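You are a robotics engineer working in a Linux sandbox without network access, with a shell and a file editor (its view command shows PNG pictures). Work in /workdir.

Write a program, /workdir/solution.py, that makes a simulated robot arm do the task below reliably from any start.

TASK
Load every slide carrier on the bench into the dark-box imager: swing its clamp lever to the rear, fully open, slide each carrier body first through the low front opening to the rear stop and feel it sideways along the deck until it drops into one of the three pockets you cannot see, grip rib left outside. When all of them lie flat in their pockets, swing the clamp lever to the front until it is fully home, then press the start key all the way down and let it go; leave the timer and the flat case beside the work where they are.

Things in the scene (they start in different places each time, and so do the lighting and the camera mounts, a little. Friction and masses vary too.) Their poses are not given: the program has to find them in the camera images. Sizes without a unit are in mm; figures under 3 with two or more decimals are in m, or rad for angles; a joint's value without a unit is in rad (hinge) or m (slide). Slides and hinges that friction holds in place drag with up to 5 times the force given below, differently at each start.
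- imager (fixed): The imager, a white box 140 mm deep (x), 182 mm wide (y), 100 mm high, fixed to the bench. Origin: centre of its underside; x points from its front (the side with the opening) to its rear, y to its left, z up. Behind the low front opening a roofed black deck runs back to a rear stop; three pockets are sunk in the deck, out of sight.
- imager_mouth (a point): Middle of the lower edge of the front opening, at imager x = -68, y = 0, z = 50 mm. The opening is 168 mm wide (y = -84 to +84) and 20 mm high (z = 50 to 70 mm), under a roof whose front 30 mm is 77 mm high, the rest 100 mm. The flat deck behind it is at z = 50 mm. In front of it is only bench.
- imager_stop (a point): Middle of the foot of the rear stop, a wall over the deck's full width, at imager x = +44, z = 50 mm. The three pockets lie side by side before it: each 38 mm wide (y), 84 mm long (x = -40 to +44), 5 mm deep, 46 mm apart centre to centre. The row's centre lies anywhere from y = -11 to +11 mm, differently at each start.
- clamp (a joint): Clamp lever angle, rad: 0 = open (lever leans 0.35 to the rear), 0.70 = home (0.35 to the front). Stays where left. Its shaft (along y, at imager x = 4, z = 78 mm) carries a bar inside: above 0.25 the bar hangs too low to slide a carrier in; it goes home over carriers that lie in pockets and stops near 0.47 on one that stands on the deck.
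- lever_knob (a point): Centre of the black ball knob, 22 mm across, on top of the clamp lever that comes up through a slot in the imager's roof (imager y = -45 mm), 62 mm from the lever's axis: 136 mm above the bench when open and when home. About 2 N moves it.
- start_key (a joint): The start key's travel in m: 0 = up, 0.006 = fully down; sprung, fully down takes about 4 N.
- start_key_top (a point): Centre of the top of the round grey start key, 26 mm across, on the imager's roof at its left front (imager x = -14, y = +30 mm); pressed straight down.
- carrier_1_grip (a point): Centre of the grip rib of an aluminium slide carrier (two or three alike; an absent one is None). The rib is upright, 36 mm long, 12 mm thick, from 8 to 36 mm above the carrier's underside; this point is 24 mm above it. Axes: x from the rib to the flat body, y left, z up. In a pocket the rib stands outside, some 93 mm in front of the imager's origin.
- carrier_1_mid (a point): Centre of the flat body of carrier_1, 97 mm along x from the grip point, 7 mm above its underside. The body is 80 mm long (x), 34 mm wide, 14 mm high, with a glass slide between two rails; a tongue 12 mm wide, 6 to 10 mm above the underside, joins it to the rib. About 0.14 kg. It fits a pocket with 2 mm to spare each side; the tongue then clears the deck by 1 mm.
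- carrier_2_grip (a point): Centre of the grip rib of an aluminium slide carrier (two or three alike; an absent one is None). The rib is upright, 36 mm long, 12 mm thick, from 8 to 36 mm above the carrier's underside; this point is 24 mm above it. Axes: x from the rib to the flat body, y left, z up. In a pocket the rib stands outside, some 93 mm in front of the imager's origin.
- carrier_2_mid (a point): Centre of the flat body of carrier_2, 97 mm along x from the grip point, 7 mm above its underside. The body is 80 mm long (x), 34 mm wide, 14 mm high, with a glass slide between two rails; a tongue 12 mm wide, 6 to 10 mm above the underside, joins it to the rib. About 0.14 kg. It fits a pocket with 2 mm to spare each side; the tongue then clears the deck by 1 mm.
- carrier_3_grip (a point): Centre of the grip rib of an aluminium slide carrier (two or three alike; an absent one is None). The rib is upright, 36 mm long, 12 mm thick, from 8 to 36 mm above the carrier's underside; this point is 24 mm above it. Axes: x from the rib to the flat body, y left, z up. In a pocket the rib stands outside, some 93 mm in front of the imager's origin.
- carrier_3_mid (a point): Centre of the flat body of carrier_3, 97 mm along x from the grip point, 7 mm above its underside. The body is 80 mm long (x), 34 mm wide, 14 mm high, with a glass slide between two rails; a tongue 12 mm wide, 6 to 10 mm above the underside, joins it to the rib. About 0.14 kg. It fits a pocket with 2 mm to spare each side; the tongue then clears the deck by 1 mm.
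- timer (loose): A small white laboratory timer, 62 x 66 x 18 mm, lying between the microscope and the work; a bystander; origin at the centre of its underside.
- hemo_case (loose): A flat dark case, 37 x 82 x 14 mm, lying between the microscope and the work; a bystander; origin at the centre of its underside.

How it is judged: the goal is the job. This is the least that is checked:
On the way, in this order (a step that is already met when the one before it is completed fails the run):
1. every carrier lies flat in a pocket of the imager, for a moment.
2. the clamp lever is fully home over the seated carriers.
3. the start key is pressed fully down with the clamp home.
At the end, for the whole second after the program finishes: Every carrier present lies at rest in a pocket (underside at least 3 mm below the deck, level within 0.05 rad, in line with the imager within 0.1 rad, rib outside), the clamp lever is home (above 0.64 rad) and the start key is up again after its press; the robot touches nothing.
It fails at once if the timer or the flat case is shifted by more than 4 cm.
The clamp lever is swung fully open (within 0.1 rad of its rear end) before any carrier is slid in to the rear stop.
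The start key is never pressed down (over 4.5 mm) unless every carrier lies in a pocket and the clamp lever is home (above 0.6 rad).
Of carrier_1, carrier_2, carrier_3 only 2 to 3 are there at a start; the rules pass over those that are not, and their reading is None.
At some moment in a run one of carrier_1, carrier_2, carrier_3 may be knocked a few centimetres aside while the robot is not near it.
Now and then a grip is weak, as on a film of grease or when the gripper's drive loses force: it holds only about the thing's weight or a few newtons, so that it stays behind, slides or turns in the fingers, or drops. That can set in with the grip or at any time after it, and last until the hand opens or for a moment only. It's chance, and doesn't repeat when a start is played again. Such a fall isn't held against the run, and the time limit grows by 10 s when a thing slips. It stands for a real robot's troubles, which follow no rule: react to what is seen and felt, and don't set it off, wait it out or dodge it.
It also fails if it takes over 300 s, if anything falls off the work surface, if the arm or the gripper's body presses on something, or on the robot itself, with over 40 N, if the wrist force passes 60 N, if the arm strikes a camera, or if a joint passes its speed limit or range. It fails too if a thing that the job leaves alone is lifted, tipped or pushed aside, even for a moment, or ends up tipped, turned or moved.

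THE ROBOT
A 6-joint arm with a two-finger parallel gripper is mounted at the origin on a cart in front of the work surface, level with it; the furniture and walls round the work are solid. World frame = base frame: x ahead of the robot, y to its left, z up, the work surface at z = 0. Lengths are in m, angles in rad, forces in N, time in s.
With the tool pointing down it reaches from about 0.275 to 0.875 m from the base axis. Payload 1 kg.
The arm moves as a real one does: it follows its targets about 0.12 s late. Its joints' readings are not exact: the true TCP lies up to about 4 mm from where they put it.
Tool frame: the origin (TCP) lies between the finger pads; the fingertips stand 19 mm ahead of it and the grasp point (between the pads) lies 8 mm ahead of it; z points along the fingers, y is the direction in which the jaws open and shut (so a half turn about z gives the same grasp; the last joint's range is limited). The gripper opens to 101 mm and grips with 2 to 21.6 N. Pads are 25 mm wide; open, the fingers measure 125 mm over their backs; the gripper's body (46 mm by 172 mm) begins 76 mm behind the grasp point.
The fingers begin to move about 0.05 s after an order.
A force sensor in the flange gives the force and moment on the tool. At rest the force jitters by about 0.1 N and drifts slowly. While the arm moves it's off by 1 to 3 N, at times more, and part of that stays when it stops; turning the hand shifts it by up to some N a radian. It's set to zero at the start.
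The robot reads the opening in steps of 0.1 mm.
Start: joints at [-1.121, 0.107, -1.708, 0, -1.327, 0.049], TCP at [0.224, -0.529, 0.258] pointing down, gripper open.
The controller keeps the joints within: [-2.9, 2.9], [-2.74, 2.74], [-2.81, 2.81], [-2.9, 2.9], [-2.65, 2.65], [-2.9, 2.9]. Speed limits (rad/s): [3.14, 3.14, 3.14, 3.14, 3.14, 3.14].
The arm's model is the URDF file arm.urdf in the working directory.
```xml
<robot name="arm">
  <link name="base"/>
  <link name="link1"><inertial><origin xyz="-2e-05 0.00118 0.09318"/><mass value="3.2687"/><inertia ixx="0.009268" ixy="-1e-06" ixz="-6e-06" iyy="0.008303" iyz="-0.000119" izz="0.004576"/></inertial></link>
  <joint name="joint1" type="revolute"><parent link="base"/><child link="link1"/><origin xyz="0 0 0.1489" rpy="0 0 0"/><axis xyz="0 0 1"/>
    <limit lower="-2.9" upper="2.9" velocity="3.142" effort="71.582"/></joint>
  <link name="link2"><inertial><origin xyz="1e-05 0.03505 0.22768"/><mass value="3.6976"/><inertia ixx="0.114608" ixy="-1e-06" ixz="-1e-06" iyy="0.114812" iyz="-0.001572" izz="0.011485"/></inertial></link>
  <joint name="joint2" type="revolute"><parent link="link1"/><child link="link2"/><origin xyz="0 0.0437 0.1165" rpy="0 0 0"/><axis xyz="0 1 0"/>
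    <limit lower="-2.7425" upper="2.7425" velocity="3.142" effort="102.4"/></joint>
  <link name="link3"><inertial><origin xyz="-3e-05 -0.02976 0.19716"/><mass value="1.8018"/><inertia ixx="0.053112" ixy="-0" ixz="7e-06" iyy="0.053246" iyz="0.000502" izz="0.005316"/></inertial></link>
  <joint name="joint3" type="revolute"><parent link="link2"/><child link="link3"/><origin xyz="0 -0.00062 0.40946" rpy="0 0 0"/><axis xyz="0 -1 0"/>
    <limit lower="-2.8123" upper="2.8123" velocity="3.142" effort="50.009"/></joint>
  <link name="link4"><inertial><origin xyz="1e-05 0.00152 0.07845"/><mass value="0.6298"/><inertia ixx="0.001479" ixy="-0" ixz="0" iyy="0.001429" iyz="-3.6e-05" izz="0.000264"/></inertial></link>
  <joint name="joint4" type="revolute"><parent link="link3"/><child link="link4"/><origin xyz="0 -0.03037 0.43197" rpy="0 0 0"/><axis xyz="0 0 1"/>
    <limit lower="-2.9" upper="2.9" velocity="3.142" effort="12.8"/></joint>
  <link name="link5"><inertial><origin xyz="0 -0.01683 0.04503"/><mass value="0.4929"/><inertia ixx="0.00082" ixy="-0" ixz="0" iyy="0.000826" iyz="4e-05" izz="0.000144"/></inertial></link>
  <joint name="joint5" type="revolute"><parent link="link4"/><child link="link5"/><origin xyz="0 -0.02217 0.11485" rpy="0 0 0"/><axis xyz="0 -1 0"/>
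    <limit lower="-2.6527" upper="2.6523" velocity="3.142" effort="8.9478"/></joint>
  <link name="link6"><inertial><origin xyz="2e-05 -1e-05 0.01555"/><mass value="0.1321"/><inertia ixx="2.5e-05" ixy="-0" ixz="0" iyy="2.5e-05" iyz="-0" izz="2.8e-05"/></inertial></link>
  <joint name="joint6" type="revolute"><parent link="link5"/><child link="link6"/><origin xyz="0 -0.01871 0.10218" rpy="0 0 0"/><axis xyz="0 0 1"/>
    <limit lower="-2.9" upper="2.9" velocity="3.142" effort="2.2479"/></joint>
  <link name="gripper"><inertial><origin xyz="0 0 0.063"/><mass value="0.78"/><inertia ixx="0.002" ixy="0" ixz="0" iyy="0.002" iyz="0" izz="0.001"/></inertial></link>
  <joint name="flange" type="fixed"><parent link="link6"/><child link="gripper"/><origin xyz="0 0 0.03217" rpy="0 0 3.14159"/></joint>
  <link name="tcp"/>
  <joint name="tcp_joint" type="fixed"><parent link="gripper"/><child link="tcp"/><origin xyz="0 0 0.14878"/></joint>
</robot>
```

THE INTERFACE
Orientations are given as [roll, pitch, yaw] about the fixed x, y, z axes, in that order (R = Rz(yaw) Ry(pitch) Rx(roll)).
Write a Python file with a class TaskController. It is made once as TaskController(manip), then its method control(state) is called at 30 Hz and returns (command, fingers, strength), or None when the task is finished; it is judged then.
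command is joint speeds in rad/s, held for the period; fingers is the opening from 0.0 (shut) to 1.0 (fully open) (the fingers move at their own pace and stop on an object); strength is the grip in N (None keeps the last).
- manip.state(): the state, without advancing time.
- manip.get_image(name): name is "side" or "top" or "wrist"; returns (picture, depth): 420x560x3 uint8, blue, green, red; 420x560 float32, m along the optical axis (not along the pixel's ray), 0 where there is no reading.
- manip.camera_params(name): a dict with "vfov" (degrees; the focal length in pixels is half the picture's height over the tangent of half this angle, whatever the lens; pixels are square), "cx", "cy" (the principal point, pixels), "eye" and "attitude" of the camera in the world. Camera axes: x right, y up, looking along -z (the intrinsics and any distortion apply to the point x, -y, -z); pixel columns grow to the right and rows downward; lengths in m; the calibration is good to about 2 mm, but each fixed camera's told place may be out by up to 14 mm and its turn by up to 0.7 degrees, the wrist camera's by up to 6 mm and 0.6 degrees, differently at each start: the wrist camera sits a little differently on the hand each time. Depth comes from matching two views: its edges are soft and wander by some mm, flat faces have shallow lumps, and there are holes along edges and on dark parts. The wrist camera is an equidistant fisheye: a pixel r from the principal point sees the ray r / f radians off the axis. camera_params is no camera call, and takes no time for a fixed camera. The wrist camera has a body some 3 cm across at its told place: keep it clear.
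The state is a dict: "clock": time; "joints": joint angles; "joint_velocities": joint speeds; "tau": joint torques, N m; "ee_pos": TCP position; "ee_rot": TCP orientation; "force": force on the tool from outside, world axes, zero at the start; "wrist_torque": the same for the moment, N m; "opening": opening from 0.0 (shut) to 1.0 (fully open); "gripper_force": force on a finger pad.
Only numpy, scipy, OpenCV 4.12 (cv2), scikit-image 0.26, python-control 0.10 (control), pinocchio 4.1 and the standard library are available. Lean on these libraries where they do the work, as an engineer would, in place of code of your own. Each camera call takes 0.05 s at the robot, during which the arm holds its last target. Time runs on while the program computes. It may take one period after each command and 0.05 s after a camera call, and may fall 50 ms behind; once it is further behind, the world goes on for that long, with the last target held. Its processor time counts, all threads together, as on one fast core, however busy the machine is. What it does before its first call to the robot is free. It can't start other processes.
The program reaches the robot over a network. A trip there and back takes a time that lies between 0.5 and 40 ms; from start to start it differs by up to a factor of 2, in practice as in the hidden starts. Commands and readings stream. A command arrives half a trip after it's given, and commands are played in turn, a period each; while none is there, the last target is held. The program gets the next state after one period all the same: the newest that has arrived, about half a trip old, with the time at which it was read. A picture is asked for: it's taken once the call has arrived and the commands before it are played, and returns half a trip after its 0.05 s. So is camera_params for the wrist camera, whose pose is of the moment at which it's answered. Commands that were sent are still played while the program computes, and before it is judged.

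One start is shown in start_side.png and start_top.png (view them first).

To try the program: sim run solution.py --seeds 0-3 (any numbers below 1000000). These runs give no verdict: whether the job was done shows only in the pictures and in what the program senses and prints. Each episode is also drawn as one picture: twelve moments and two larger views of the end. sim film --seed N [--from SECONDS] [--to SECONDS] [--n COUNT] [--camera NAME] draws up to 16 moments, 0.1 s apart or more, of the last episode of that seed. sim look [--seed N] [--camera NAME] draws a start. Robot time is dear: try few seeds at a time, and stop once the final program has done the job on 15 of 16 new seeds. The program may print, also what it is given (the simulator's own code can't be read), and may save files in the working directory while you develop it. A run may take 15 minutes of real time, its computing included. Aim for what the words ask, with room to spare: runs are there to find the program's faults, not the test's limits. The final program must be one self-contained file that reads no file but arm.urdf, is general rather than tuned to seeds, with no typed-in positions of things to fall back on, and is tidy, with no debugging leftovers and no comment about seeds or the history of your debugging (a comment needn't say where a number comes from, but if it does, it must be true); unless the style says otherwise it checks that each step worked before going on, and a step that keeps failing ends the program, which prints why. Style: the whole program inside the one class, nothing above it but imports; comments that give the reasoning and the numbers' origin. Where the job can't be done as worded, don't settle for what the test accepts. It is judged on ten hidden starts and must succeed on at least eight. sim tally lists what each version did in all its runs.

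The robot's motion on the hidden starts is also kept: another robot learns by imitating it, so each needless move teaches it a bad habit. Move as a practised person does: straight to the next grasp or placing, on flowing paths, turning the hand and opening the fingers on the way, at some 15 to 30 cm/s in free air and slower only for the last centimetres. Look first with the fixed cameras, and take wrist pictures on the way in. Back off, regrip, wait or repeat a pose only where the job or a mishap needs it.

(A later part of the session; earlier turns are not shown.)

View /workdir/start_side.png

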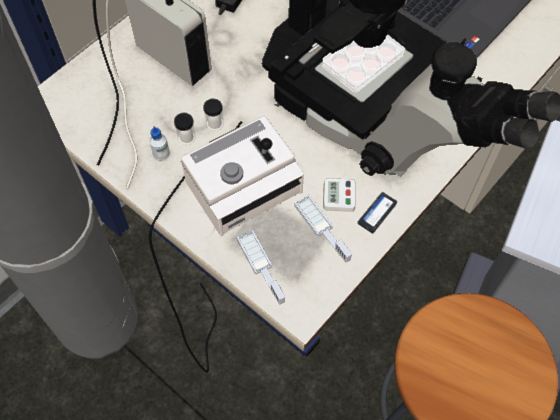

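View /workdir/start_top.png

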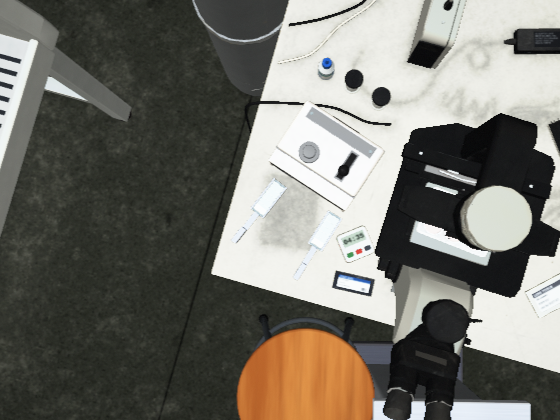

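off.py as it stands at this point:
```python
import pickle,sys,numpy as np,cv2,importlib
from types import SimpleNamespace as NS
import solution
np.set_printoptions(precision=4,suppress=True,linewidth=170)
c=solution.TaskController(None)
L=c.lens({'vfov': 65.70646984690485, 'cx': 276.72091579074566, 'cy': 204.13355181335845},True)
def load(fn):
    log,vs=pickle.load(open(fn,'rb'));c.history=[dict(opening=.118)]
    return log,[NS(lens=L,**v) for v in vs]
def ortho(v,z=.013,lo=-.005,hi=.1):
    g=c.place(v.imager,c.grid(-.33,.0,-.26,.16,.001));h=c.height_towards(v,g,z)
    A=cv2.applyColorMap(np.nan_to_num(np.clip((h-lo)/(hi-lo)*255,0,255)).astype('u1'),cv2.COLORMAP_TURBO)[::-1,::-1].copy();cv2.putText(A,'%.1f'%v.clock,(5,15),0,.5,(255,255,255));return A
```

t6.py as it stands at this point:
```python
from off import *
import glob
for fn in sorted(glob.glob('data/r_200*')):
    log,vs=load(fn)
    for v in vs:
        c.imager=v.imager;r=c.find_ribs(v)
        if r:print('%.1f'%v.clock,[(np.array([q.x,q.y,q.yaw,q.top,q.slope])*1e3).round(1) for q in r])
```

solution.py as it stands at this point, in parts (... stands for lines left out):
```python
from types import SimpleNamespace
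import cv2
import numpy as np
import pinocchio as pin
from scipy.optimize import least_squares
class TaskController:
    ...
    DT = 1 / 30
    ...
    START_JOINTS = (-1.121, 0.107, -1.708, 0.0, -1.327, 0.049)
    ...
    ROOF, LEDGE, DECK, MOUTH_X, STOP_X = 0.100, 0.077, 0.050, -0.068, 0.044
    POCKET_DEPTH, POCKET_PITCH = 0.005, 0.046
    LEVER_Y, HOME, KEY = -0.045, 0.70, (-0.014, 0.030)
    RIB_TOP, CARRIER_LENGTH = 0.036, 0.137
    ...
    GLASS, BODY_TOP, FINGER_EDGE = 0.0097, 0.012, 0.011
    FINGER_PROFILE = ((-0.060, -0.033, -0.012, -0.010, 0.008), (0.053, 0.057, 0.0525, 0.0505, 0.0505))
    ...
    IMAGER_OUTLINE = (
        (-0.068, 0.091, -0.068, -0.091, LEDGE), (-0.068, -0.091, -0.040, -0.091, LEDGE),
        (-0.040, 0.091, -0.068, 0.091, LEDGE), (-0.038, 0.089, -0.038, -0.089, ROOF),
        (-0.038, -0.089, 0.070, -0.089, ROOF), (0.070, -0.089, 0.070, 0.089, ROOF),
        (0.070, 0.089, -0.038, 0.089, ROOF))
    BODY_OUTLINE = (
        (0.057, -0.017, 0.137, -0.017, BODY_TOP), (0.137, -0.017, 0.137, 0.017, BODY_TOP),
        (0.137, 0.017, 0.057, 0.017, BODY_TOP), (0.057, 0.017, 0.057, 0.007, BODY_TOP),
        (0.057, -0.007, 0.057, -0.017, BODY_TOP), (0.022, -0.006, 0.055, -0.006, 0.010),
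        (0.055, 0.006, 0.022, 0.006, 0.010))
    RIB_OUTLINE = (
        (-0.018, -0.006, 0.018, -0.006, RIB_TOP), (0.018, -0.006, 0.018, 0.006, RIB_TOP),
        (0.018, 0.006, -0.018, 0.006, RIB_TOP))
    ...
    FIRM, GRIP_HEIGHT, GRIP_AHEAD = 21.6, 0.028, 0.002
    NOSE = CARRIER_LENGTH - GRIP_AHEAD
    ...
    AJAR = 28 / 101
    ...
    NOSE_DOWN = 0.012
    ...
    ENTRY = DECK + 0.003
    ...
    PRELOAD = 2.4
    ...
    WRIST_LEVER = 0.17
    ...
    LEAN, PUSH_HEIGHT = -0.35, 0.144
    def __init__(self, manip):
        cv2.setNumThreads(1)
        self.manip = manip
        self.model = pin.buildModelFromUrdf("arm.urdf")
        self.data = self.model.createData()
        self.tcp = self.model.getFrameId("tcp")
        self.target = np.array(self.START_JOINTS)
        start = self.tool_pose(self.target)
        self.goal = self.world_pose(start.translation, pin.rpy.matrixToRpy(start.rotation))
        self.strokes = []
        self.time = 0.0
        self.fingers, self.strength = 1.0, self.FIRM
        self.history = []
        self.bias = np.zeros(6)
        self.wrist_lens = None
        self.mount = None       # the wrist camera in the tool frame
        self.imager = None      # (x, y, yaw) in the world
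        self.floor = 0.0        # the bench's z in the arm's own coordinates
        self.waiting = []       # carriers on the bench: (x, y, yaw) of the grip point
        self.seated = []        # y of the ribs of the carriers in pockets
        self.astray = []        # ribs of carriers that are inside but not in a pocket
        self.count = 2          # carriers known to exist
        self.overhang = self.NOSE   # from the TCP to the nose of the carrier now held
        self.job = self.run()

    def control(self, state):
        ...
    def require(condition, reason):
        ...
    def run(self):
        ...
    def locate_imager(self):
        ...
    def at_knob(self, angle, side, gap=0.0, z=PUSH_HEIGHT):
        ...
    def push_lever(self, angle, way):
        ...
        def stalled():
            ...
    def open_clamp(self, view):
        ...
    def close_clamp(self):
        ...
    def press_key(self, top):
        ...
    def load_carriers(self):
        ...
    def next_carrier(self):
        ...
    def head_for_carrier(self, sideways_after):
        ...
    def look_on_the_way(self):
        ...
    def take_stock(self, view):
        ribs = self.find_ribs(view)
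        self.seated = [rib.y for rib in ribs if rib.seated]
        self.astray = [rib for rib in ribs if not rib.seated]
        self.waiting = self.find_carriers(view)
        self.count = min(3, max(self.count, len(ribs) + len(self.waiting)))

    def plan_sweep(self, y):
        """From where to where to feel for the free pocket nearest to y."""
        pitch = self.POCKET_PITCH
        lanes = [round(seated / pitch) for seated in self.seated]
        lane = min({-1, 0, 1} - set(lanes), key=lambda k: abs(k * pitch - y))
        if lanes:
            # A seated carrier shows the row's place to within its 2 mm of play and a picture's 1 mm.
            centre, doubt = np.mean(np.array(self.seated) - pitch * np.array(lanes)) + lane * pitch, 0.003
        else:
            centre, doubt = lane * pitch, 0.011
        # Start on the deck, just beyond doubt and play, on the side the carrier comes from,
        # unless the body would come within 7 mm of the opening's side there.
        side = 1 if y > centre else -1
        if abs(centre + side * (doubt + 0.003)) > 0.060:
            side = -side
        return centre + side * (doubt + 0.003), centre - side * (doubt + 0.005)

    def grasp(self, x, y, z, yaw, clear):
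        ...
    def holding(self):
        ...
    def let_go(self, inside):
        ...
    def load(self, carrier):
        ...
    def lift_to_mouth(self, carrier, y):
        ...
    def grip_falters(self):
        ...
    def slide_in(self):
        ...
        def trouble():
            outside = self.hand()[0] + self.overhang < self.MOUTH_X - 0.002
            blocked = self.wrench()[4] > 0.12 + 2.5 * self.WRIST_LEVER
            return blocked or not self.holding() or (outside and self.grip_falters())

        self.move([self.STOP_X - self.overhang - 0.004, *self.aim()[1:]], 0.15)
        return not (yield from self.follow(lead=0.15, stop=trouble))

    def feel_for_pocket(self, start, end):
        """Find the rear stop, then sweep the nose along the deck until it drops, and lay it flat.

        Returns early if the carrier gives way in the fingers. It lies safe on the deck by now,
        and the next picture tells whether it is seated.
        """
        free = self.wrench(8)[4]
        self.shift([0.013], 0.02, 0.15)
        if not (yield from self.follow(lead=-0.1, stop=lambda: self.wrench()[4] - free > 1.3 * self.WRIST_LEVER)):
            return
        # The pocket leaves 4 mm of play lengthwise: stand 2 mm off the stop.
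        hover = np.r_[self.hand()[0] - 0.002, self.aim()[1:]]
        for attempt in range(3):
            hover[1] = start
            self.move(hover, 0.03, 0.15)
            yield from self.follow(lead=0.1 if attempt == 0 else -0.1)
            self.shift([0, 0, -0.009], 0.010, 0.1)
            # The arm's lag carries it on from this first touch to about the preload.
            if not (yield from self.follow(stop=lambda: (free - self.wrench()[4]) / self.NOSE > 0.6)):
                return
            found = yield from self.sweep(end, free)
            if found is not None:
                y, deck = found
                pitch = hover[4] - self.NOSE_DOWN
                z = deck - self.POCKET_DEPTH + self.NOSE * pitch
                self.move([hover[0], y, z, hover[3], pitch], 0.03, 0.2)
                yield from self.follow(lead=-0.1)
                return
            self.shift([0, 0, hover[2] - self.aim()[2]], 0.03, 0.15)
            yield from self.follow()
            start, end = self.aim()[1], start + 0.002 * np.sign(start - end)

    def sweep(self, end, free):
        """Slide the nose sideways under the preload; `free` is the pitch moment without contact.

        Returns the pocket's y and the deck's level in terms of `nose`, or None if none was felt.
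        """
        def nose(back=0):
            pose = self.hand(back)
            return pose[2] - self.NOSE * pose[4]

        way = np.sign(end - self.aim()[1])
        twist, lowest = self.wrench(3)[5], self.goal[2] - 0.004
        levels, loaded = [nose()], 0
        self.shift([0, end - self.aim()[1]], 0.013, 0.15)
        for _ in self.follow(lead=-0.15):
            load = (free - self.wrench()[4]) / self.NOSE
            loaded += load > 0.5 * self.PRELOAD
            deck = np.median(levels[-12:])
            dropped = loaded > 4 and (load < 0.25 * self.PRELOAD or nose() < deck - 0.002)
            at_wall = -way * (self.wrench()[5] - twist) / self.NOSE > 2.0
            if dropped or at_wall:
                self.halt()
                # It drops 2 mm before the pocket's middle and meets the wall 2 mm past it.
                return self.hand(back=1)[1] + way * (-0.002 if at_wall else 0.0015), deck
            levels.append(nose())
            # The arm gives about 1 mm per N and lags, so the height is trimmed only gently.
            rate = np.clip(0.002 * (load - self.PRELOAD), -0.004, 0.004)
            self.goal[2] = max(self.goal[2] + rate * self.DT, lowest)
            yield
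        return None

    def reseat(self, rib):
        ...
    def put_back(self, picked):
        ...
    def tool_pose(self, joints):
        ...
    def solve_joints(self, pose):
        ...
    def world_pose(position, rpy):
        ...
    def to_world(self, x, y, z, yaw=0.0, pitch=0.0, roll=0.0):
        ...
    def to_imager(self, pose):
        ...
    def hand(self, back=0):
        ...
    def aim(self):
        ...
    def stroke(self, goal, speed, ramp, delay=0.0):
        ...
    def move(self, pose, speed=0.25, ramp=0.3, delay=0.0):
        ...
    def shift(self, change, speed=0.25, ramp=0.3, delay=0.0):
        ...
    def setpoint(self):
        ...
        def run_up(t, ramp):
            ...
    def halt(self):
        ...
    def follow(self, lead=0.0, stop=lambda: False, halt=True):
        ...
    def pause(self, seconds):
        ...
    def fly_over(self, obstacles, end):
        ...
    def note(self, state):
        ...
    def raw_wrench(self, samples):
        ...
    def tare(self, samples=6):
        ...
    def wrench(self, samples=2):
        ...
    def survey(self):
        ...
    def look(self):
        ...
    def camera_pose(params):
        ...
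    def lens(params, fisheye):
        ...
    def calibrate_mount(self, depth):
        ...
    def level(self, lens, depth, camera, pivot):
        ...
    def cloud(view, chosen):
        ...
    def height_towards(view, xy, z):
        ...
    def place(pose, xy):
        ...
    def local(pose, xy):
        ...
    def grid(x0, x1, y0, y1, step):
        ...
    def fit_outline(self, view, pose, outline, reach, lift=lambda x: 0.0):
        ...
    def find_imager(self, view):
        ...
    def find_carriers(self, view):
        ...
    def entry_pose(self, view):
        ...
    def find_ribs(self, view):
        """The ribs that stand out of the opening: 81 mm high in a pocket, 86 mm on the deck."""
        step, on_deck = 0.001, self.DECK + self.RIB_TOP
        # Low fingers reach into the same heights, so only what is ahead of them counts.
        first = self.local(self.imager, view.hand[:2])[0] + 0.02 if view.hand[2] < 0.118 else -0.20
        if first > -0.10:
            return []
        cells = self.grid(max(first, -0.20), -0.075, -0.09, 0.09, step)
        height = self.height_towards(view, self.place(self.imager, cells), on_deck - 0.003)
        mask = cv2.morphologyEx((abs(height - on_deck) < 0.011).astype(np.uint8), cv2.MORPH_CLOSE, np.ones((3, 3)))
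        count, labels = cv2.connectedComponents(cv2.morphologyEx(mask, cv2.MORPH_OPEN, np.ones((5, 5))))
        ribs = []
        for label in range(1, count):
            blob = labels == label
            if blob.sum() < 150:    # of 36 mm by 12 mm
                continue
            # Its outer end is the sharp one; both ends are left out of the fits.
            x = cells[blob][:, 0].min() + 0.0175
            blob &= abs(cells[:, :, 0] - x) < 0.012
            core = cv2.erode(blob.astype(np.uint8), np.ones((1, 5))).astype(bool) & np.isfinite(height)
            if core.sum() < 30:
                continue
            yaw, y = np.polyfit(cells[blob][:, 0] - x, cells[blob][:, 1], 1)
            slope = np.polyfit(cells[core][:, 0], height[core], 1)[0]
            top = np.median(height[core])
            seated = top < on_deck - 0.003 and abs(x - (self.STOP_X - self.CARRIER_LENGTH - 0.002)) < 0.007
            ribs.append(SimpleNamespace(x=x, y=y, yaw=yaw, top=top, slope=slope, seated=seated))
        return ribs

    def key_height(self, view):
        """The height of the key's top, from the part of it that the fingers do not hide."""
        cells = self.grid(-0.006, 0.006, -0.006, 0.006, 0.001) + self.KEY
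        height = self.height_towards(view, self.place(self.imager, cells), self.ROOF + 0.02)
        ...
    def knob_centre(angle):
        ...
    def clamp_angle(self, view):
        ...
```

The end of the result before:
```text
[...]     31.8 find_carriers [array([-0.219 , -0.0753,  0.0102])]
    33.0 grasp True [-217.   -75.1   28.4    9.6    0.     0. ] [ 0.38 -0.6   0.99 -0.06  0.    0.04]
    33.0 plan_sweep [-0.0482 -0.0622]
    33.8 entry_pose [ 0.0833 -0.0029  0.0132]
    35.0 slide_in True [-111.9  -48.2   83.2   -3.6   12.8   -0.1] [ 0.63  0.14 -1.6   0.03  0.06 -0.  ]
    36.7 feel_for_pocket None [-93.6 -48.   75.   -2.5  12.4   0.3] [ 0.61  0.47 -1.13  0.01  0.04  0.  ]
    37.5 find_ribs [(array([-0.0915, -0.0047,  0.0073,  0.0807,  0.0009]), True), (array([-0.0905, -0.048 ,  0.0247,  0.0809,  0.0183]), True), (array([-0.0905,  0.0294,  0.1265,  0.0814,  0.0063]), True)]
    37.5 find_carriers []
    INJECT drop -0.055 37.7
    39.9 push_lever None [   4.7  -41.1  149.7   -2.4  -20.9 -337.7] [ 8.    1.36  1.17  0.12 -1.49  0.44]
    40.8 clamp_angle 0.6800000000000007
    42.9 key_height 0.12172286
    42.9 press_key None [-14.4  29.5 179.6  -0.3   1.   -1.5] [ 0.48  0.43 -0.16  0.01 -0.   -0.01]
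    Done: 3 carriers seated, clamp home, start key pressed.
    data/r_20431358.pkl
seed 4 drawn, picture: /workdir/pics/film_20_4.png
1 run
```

```bash
cd /workdir; python3 - <<'E'
s=open('solution.py').read()
def R(a,b):
    global s
    assert s.count(a)==1,(s.count(a),a); s=s.replace(a,b)
R("        self.seated = []        # y of the ribs of the carriers in pockets\n","        self.seated = []        # y of the carriers in pockets\n        self.felt = []          # y of the pockets felt, newest first\n")
R("        self.seated = [rib.y for rib in ribs if rib.seated]\n","""        # The picture says which are seated; touch, where it agrees, says more exactly where.
        self.seated = [next((y for y in self.felt if abs(y - rib.y) < 0.006), rib.y) for rib in ribs if rib.seated]
""")
R("            # A seated carrier shows the row's place to within its 2 mm of play and a picture's 1 mm.\n","            # A seated carrier gives the row's place to within its 2 mm of play and 1 mm of error.\n")
a=s.index("    def feel_for_pocket"); b=s.index("    def sweep(")
s=s[:a]+'''    def grip_gone(self):
        """Whether the rib is lost or has been held feebly for the last three readings."""
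        return not self.holding() or max(state["gripper_force"] for state in self.history[-3:]) < 0.8 * self.FIRM

    def feel_for_pocket(self, start, end):
        """Find the rear stop, then sweep the nose along the deck until it drops, and lay it flat.

        Returns early if the carrier gives way in the fingers, which could only twist it. It lies
        safe on the deck by now, and the next picture tells whether it is seated.
        """
        def touches(force):
            hit = yield from self.follow(lead=-0.1, stop=lambda: force() or self.grip_gone())
            return hit and not self.grip_gone()

        free = self.wrench(8)[4]
        self.shift([0.013], 0.02, 0.15)
        if not (yield from touches(lambda: (self.wrench()[4] - free) / self.WRIST_LEVER > 1.3)):
            return
        # The pocket leaves 4 mm of play lengthwise: stand 2 mm off the stop.
        hover = np.r_[self.hand()[0] - 0.002, self.aim()[1:]]
        for attempt in range(3):
            hover[1] = start
            self.move(hover, 0.03, 0.15)
            yield from self.follow(lead=0.1 if attempt == 0 else -0.1)
            self.shift([0, 0, -0.009], 0.010, 0.1)
            # The arm's lag carries it on from this first touch to about the preload.
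            if not (yield from touches(lambda: (free - self.wrench()[4]) / self.NOSE > 0.6)):
                return
            found = yield from self.sweep(end, free)
            if self.grip_gone():
                return
            if found is not None:
                y, deck = found
                self.felt.insert(0, y)
                pitch = hover[4] - self.NOSE_DOWN
                # The floor is 10 mm under the hover; the limit is for a sweep begun in the pocket.
                z = max(deck - self.POCKET_DEPTH + self.NOSE * pitch, hover[2] - 0.012)
                self.move([hover[0], y, z, hover[3], pitch], 0.03, 0.2)
                yield from self.follow(lead=-0.1)
                return
            # Nothing felt: lift off and sweep back, 4 mm further at both ends.
            self.shift([0, 0, hover[2] - self.aim()[2]], 0.03, 0.15)
            yield from self.follow()
            wider = 0.004 * np.sign(end - start)
            start, end = np.clip([end + wider, start - wider], -0.064, 0.064)

'''+s[b:]
R("for _ in self.follow(lead=-0.15):","for _ in self.follow(lead=-0.15, stop=self.grip_gone):")
R('''            yaw, y = np.polyfit(cells[blob][:, 0] - x, cells[blob][:, 1], 1)
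            slope = np.polyfit(cells[core][:, 0], height[core], 1)[0]
            top = np.median(height[core])
            seated = top < on_deck - 0.003 and abs(x - (self.STOP_X - self.CARRIER_LENGTH - 0.002)) < 0.007
''','''            slope = np.polyfit(cells[core][:, 0], height[core], 1)[0]
            top = np.median(height[core])
            face = blob & (abs(height - top - slope * (cells[:, :, 0] - x)) < 0.003)
            if face.sum() < 30:
                continue
            yaw, y = np.polyfit(cells[face][:, 0] - x, cells[face][:, 1], 1)
            # A pocket lets a carrier turn by 0.05 rad at most; one turned further rides on an edge.
            home = self.STOP_X - self.CARRIER_LENGTH - 0.002
            seated = top < on_deck - 0.003 and abs(x - home) < 0.007 and abs(yaw) < 0.075
''')
open('solution.py','w').write(s)
E
cat > t6.py <<'E'
from off import *
import glob
for fn in sorted(glob.glob('data/r_20*')):
    log,vs=load(fn);print(fn)
    for v in vs[:-2]:
        c.imager=v.imager;r=c.find_ribs(v)
        if r and c.local(v.imager,v.hand[:2])[0]>-.18:print('%.1f'%v.clock,[((np.array([q.x,q.y,q.yaw,q.top,q.slope])*1e3).round(1),int(q.seated)) for q in r])
E
python3 t6.py | sed 's/array//g'
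sed -i "s/shut = f == 0 and .*/shut = f == 0 and self.tag == 'grasp'/" p_inj.txt
cat > mk.sh <<'E'
(cat solution.py p_dev.txt; sed "s/MODES/$2/" p_inj.txt) > $1
E
sh mk.sh i1.py "[('weak',-0.05),('weak','sweep'),None,('drop','air'),('drop',-0.035)]"
sim run i1.py --seeds 3
```

```text
data/r_20069534.pkl
14.9 [(([-93. ,   1.1,  -0.4,  81.3,  -3.1]), 1)]
21.3 [(([-93.2,   2.3,   3.3,  81.1,   5.6]), 1), (([-93.2,  47. ,   9.7,  81.2,   5. ]), 1)]
28.0 [(([-92.5, -43.3,  19.6,  81.2,  12.8]), 1), (([-92.5,   2.4,  -7.5,  81.2,   1.6]), 1), (([-92.5,  46. ,  -4.6,  81.1, -15. ]), 1)]
data/r_20072987.pkl
14.7 [(([-95.2,  -0.1, -13.7,  80.8,   1.3]), 1)]
20.9 [(([-92.5,   0.1,   9.9,  80.8,   2.5]), 1), (([-93.5,  43.6,   3.1,  80.8,  -0.1]), 1)]
27.5 [(([-90.5, -47.2,  -6.9,  80.9,  13.2]), 1), (([-90.5,  -2.3, -16.9,  80.6,  -2.7]), 1), (([-90.5,  42. ,  14.7,  80.6, -14.2]), 1)]
data/r_20075744.pkl
20.7 [(([-93. ,  -4. ,  17.1,  81.4,  14.8]), 1)]
27.2 [(([-91.5, -48. ,  15.3,  81.5,  11.1]), 1), (([-91.5,  -3.6, -28.7,  81.4,  -8. ]), 1)]
data/r_20076063.pkl
14.6 [(([-95. ,  -0.8,  33.2,  80.8,  -5. ]), 1)]
21.2 [(([-93.3,  -0.7,  16.3,  80.8,  -0.3]), 1), (([-92.3,  41. ,  11.6,  80.8,  -1.6]), 1)]
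27.6 [(([-90.5, -47.6,  -1.4,  80.8,   7.3]), 1), (([-90.5,  -3.3,  12.5,  80.7,   9.9]), 1), (([-90.5,  38.8,  28.4,  80.5, -19.7]), 1)]
data/r_20337380.pkl
28.4 [(([ -92.8,   12.2, -148.2,   81.6,    8.9]), 0)]
41.8 [(([-98.1,  64.9,  -0.7,  85.9,  17. ]), 0), (([ -95.1,   12.7, -160.8,   81.3,    8.1]), 0)]
51.2 [(([-95.7,   2.2, -17.6,  80.8,  -9.1]), 1), (([-92.7,  66.8, -19.5,  85.8,  -1.5]), 0)]
59.0 [(([-95.7,   1. ,  -0.9,  80.9,  -3.6]), 1), (([-92.7,  41.9, -12.5,  80.9,  -1.6]), 1)]
62.2 [(([-94.5,  -2.6,  32.6,  80.7,  -3.5]), 1), (([-91.5,  39. ,  -0. ,  80.8,  -5.2]), 1)]
69.2 [(([-91.5, -46.8, -34.9,  80.8,  10.9]), 1), (([-92.5,  -1.3,  -7.6,  80.8,  -1.7]), 1), (([-90.5,  40.3,  -4.8,  80.7,   8.7]), 1)]
data/r_20431358.pkl
13.0 [(([-104.2,  -13.5,    3.3,   85.7,    2.5]), 0)]
19.9 [(([-92.4,  -2.6,  12.2,  80.8,  -9.9]), 1)]
31.8 [(([-93.2,  -1.9,  -6.4,  80.8,   2.8]), 1), (([-93.2,  31.4, 121.1,  81.5,  24.7]), 0)]
37.5 [(([-91.5,  -4.5,  14.3,  80.7,   0.9]), 1), (([-90.5, -48. ,  14. ,  80.9,  18.3]), 1), (([-90.5,  29.8, 136.6,  81.4,   6.3]), 0)]
seed 3: ran (48.92 s, 0.17 s of it while the program computed)
  peaks (forces smoothed over 0.04 s; joint_speed as a share of its limit): {'wrist_N': 12.37, 'joint_speed': 0.45}
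  printed:
    4.5 key_height 0.12144759
    4.5 clamp_angle 0.48500000000000054
    4.6 find_ribs []
    4.6 find_carriers [array([-0.2387, -0.0102, -0.0373]), array([-0.2442, -0.0861,  0.0941]), array([-0.227 ,  0.0447,  0.0054])]
    6.5 push_lever None [   4.4  -41.1  148.     0.7   11.4 -352. ] [-9.33  0.2   5.8  -0.3   1.53 -0.55]
    6.8 clamp_angle 0.005000000000000143
    7.7 find_ribs []
    7.7 find_carriers [array([-0.2396, -0.0104, -0.0404]), array([-0.245 , -0.0843,  0.0725]), array([-0.2279,  0.0441,  0.005 ])]
    8.9 grasp True [-237.6  -10.4   28.3  -41.    -0.1    0.1] [-0.21 -0.59  0.82 -0.05  0.    0.03]
    8.9 plan_sweep [-0.014  0.016]
    9.7 entry_pose None
    The carrier slipped or did not go in: putting it down to grip it afresh.
    11.3 put_back None [-237.6  -10.    28.5  -40.2   -0.4    0.9] [ 0.04 -0.13 -0.03  0.01  0.    0.  ]
    12.3 find_ribs []
    12.3 find_carriers [array([-0.2387, -0.009 , -0.0359]), array([-0.2443, -0.0851,  0.0768]), array([-0.2271,  0.044 ,  0.002 ])]
    13.7 grasp True [-236.6   -8.9   28.4  -36.6   -0.1    0.3] [-0.02 -0.35  1.02 -0.06 -0.    0.03]
    13.7 plan_sweep [-0.014  0.016]
    14.5 entry_pose [0.0831 0.0009 0.0096]
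    15.8 slide_in True [-106.2  -14.    83.     0.1    9.    -0.1] [ 0.94  0.16 -1.41  0.01  0.05  0.01]
    INJECT weak sweep 17.2
    17.3 sweep None [-91.  -13.2  78.6   0.4   6.8   2.2] [ 0.28  0.34  0.45 -0.04 -0.05 -0.02]
    17.3 feel_for_pocket None [-91.  -13.2  78.6   0.4   6.8   2.2] [ 0.28  0.34  0.45 -0.04 -0.05 -0.02]
    18.1 find_ribs [(array([-0.0935, -0.0113,  0.0351,  0.0838, -0.0058]), False)]
    18.1 find_carriers [array([-0.2455, -0.0847,  0.0769]), array([-0.2279,  0.0436,  0.0062])]
    A carrier is not in its pocket: gripping it again.
    20.0 grasp True [-91.5 -10.9  76.4  36.1  -0.2   0.7] [-0.96  0.19  1.54 -0.03  0.01  0.06]
    20.0 plan_sweep [-0.014  0.016]
    21.5 slide_in True [-95.1 -13.9  82.8  -0.3   6.4   0.1] [-0.44  0.24 -2.06  0.04  0.25  0.02]
    23.8 sweep [-0.0012  0.0759] [-93.4  -3.1  74.1   0.    8.3  -1.5] [-0.8   0.18 -0.91  0.01  0.1   0.  ]
    24.3 feel_for_pocket None [-92.5  -0.9  71.2   0.2  -5.4   0.2] [-0.75  0.04 -1.3  -0.01  0.11 -0.  ]
    25.2 find_ribs [(array([-0.0932, -0.001 , -0.0346,  0.0808,  0.0084]), True)]
    25.2 find_carriers [array([-0.2456, -0.0843,  0.0713]), array([-0.2277,  0.0445,  0.0002])]
    26.4 grasp True [-225.7   44.6   28.3   -0.5    0.     0.4] [-0.02 -0.35  0.99 -0.04 -0.03  0.01]
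    26.4 plan_sweep [0.0388 0.0528]
    INJECT drop air 26.9
    27.1 entry_pose None
    The carrier slipped or did not go in: putting it down to grip it afresh.
    27.3 put_back None [-225.7   40.5   82.8    0.    11.9   -0.3] [ 0.11 -0.46  0.01 -0.01 -0.01 -0.  ]
    28.2 find_ribs [(array([-0.0935,  0.0004,  0.0229,  0.0807,  0.0026]), True)]
    28.2 find_carriers [array([-0.2363,  0.0454,  0.0463]), array([-0.2466, -0.0851,  0.0825])]
    29.6 grasp True [-234.1   45.5   28.5   45.1   -0.2    0.3] [-0.01 -0.26  1.17 -0.07 -0.02  0.03]
    29.6 plan_sweep [0.0508 0.0368]
    30.3 entry_pose [0.0831 0.0009 0.0099]
    INJECT drop -0.035 31.2
    31.3 slide_in False [-147.2   51.6   84.3    0.8    8.1    1.8] [-0.51  0.45 -0.69  0.    0.01 -0.  ]
    32.5 entry_pose None
    The carrier slipped or did not go in: putting it down to grip it afresh.
    32.7 put_back None [-234.    51.    83.5    0.3    9.8    0.6] [ 0.58  0.24 -0.18  0.   -0.01 -0.  ]
    33.6 find_ribs [(array([-0.0925,  0.0007,  0.0087,  0.0809, -0.0045]), True)]
    33.6 find_carriers [array([-0.2463, -0.085 ,  0.0801])]
    35.4 grasp True [-244.2  -84.4   28.5   78.    -0.3    0.6] [-0.42 -0.73  1.91 -0.09  0.01  0.03]
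    35.4 plan_sweep [-0.0532 -0.0392]
    36.2 entry_pose [ 0.0834 -0.0003  0.0118]
    37.5 slide_in True [-108.7  -53.2   83.2   -1.    11.2   -0.1] [ 1.06  0.57 -1.16  0.01  0.09  0.  ]
    39.3 sweep [-0.0471  0.0775] [-95.2 -49.4  76.1   1.3  14.4  -0.3] [ 0.94  1.43 -1.2   0.09  0.13  0.02]
    39.9 feel_for_pocket None [-93.8 -46.4  73.3  -0.1  -0.5   1. ] [-0.05 -0.17 -0.43  0.    0.12  0.  ]
    40.6 find_ribs [(array([-0.0915, -0.0464, -0.019 ,  0.0809,  0.005 ]), True), (array([-0.0925, -0.0012,  0.0287,  0.0809,  0.0052]), True)]
    40.6 find_carriers []
    41.3 find_ribs [(array([-0.1395,  0.0478, -0.0051,  0.0762,  0.0627]), False), (array([-0.0955,  0.0005,  0.0247,  0.0808, -0.0016]), True), (array([-0.0925, -0.0455,  0.0038,  0.0807, -0.0114]), True)]
    41.3 find_carriers []
    A carrier is not in its pocket: gripping it again.
    43.1 grasp True [-137.2   48.7   69.2   -3.8   -1.3    2.3] [ 0.01  0.86  1.89  0.1  -0.04  0.01]
    43.1 plan_sweep [0.0509 0.0369]
    44.6 slide_in False [-122.6   52.    83.2    2.9   74.3    1.7] [-1.55  0.48  0.59  0.02  0.01  0.  ]
    45.3 find_ribs [(array([-0.0955,  0.0026,  0.0244,  0.0807,  0.0021]), True), (array([-0.0925, -0.0433,  0.0102,  0.0807, -0.0054]), True)]
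    45.3 find_carriers []
    46.0 find_ribs [(array([-0.0945,  0.0008, -0.0292,  0.0808, -0.0051]), True), (array([-0.0925, -0.0455, -0.0066,  0.0807, -0.0117]), True)]
    46.0 find_carriers []
    46.6 find_ribs [(array([-0.0985,  0.0013, -0.0072,  0.0808, -0.0155]), True), (array([-0.0945, -0.0451, -0.029 ,  0.0807, -0.0093]), True)]
    46.6 find_carriers []
    47.5 find_ribs [(array([-0.0935, -0.0005,  0.0023,  0.0809, -0.0198]), True), (array([-0.0915, -0.0457, -0.0029,  0.081 , -0.016 ]), True)]
    47.5 find_carriers []
    Stopped: a carrier is nowhere to be seen
    data/r_20768906.pkl
seed 3 drawn, picture: /workdir/pics/film_21_3.png
1 run
```

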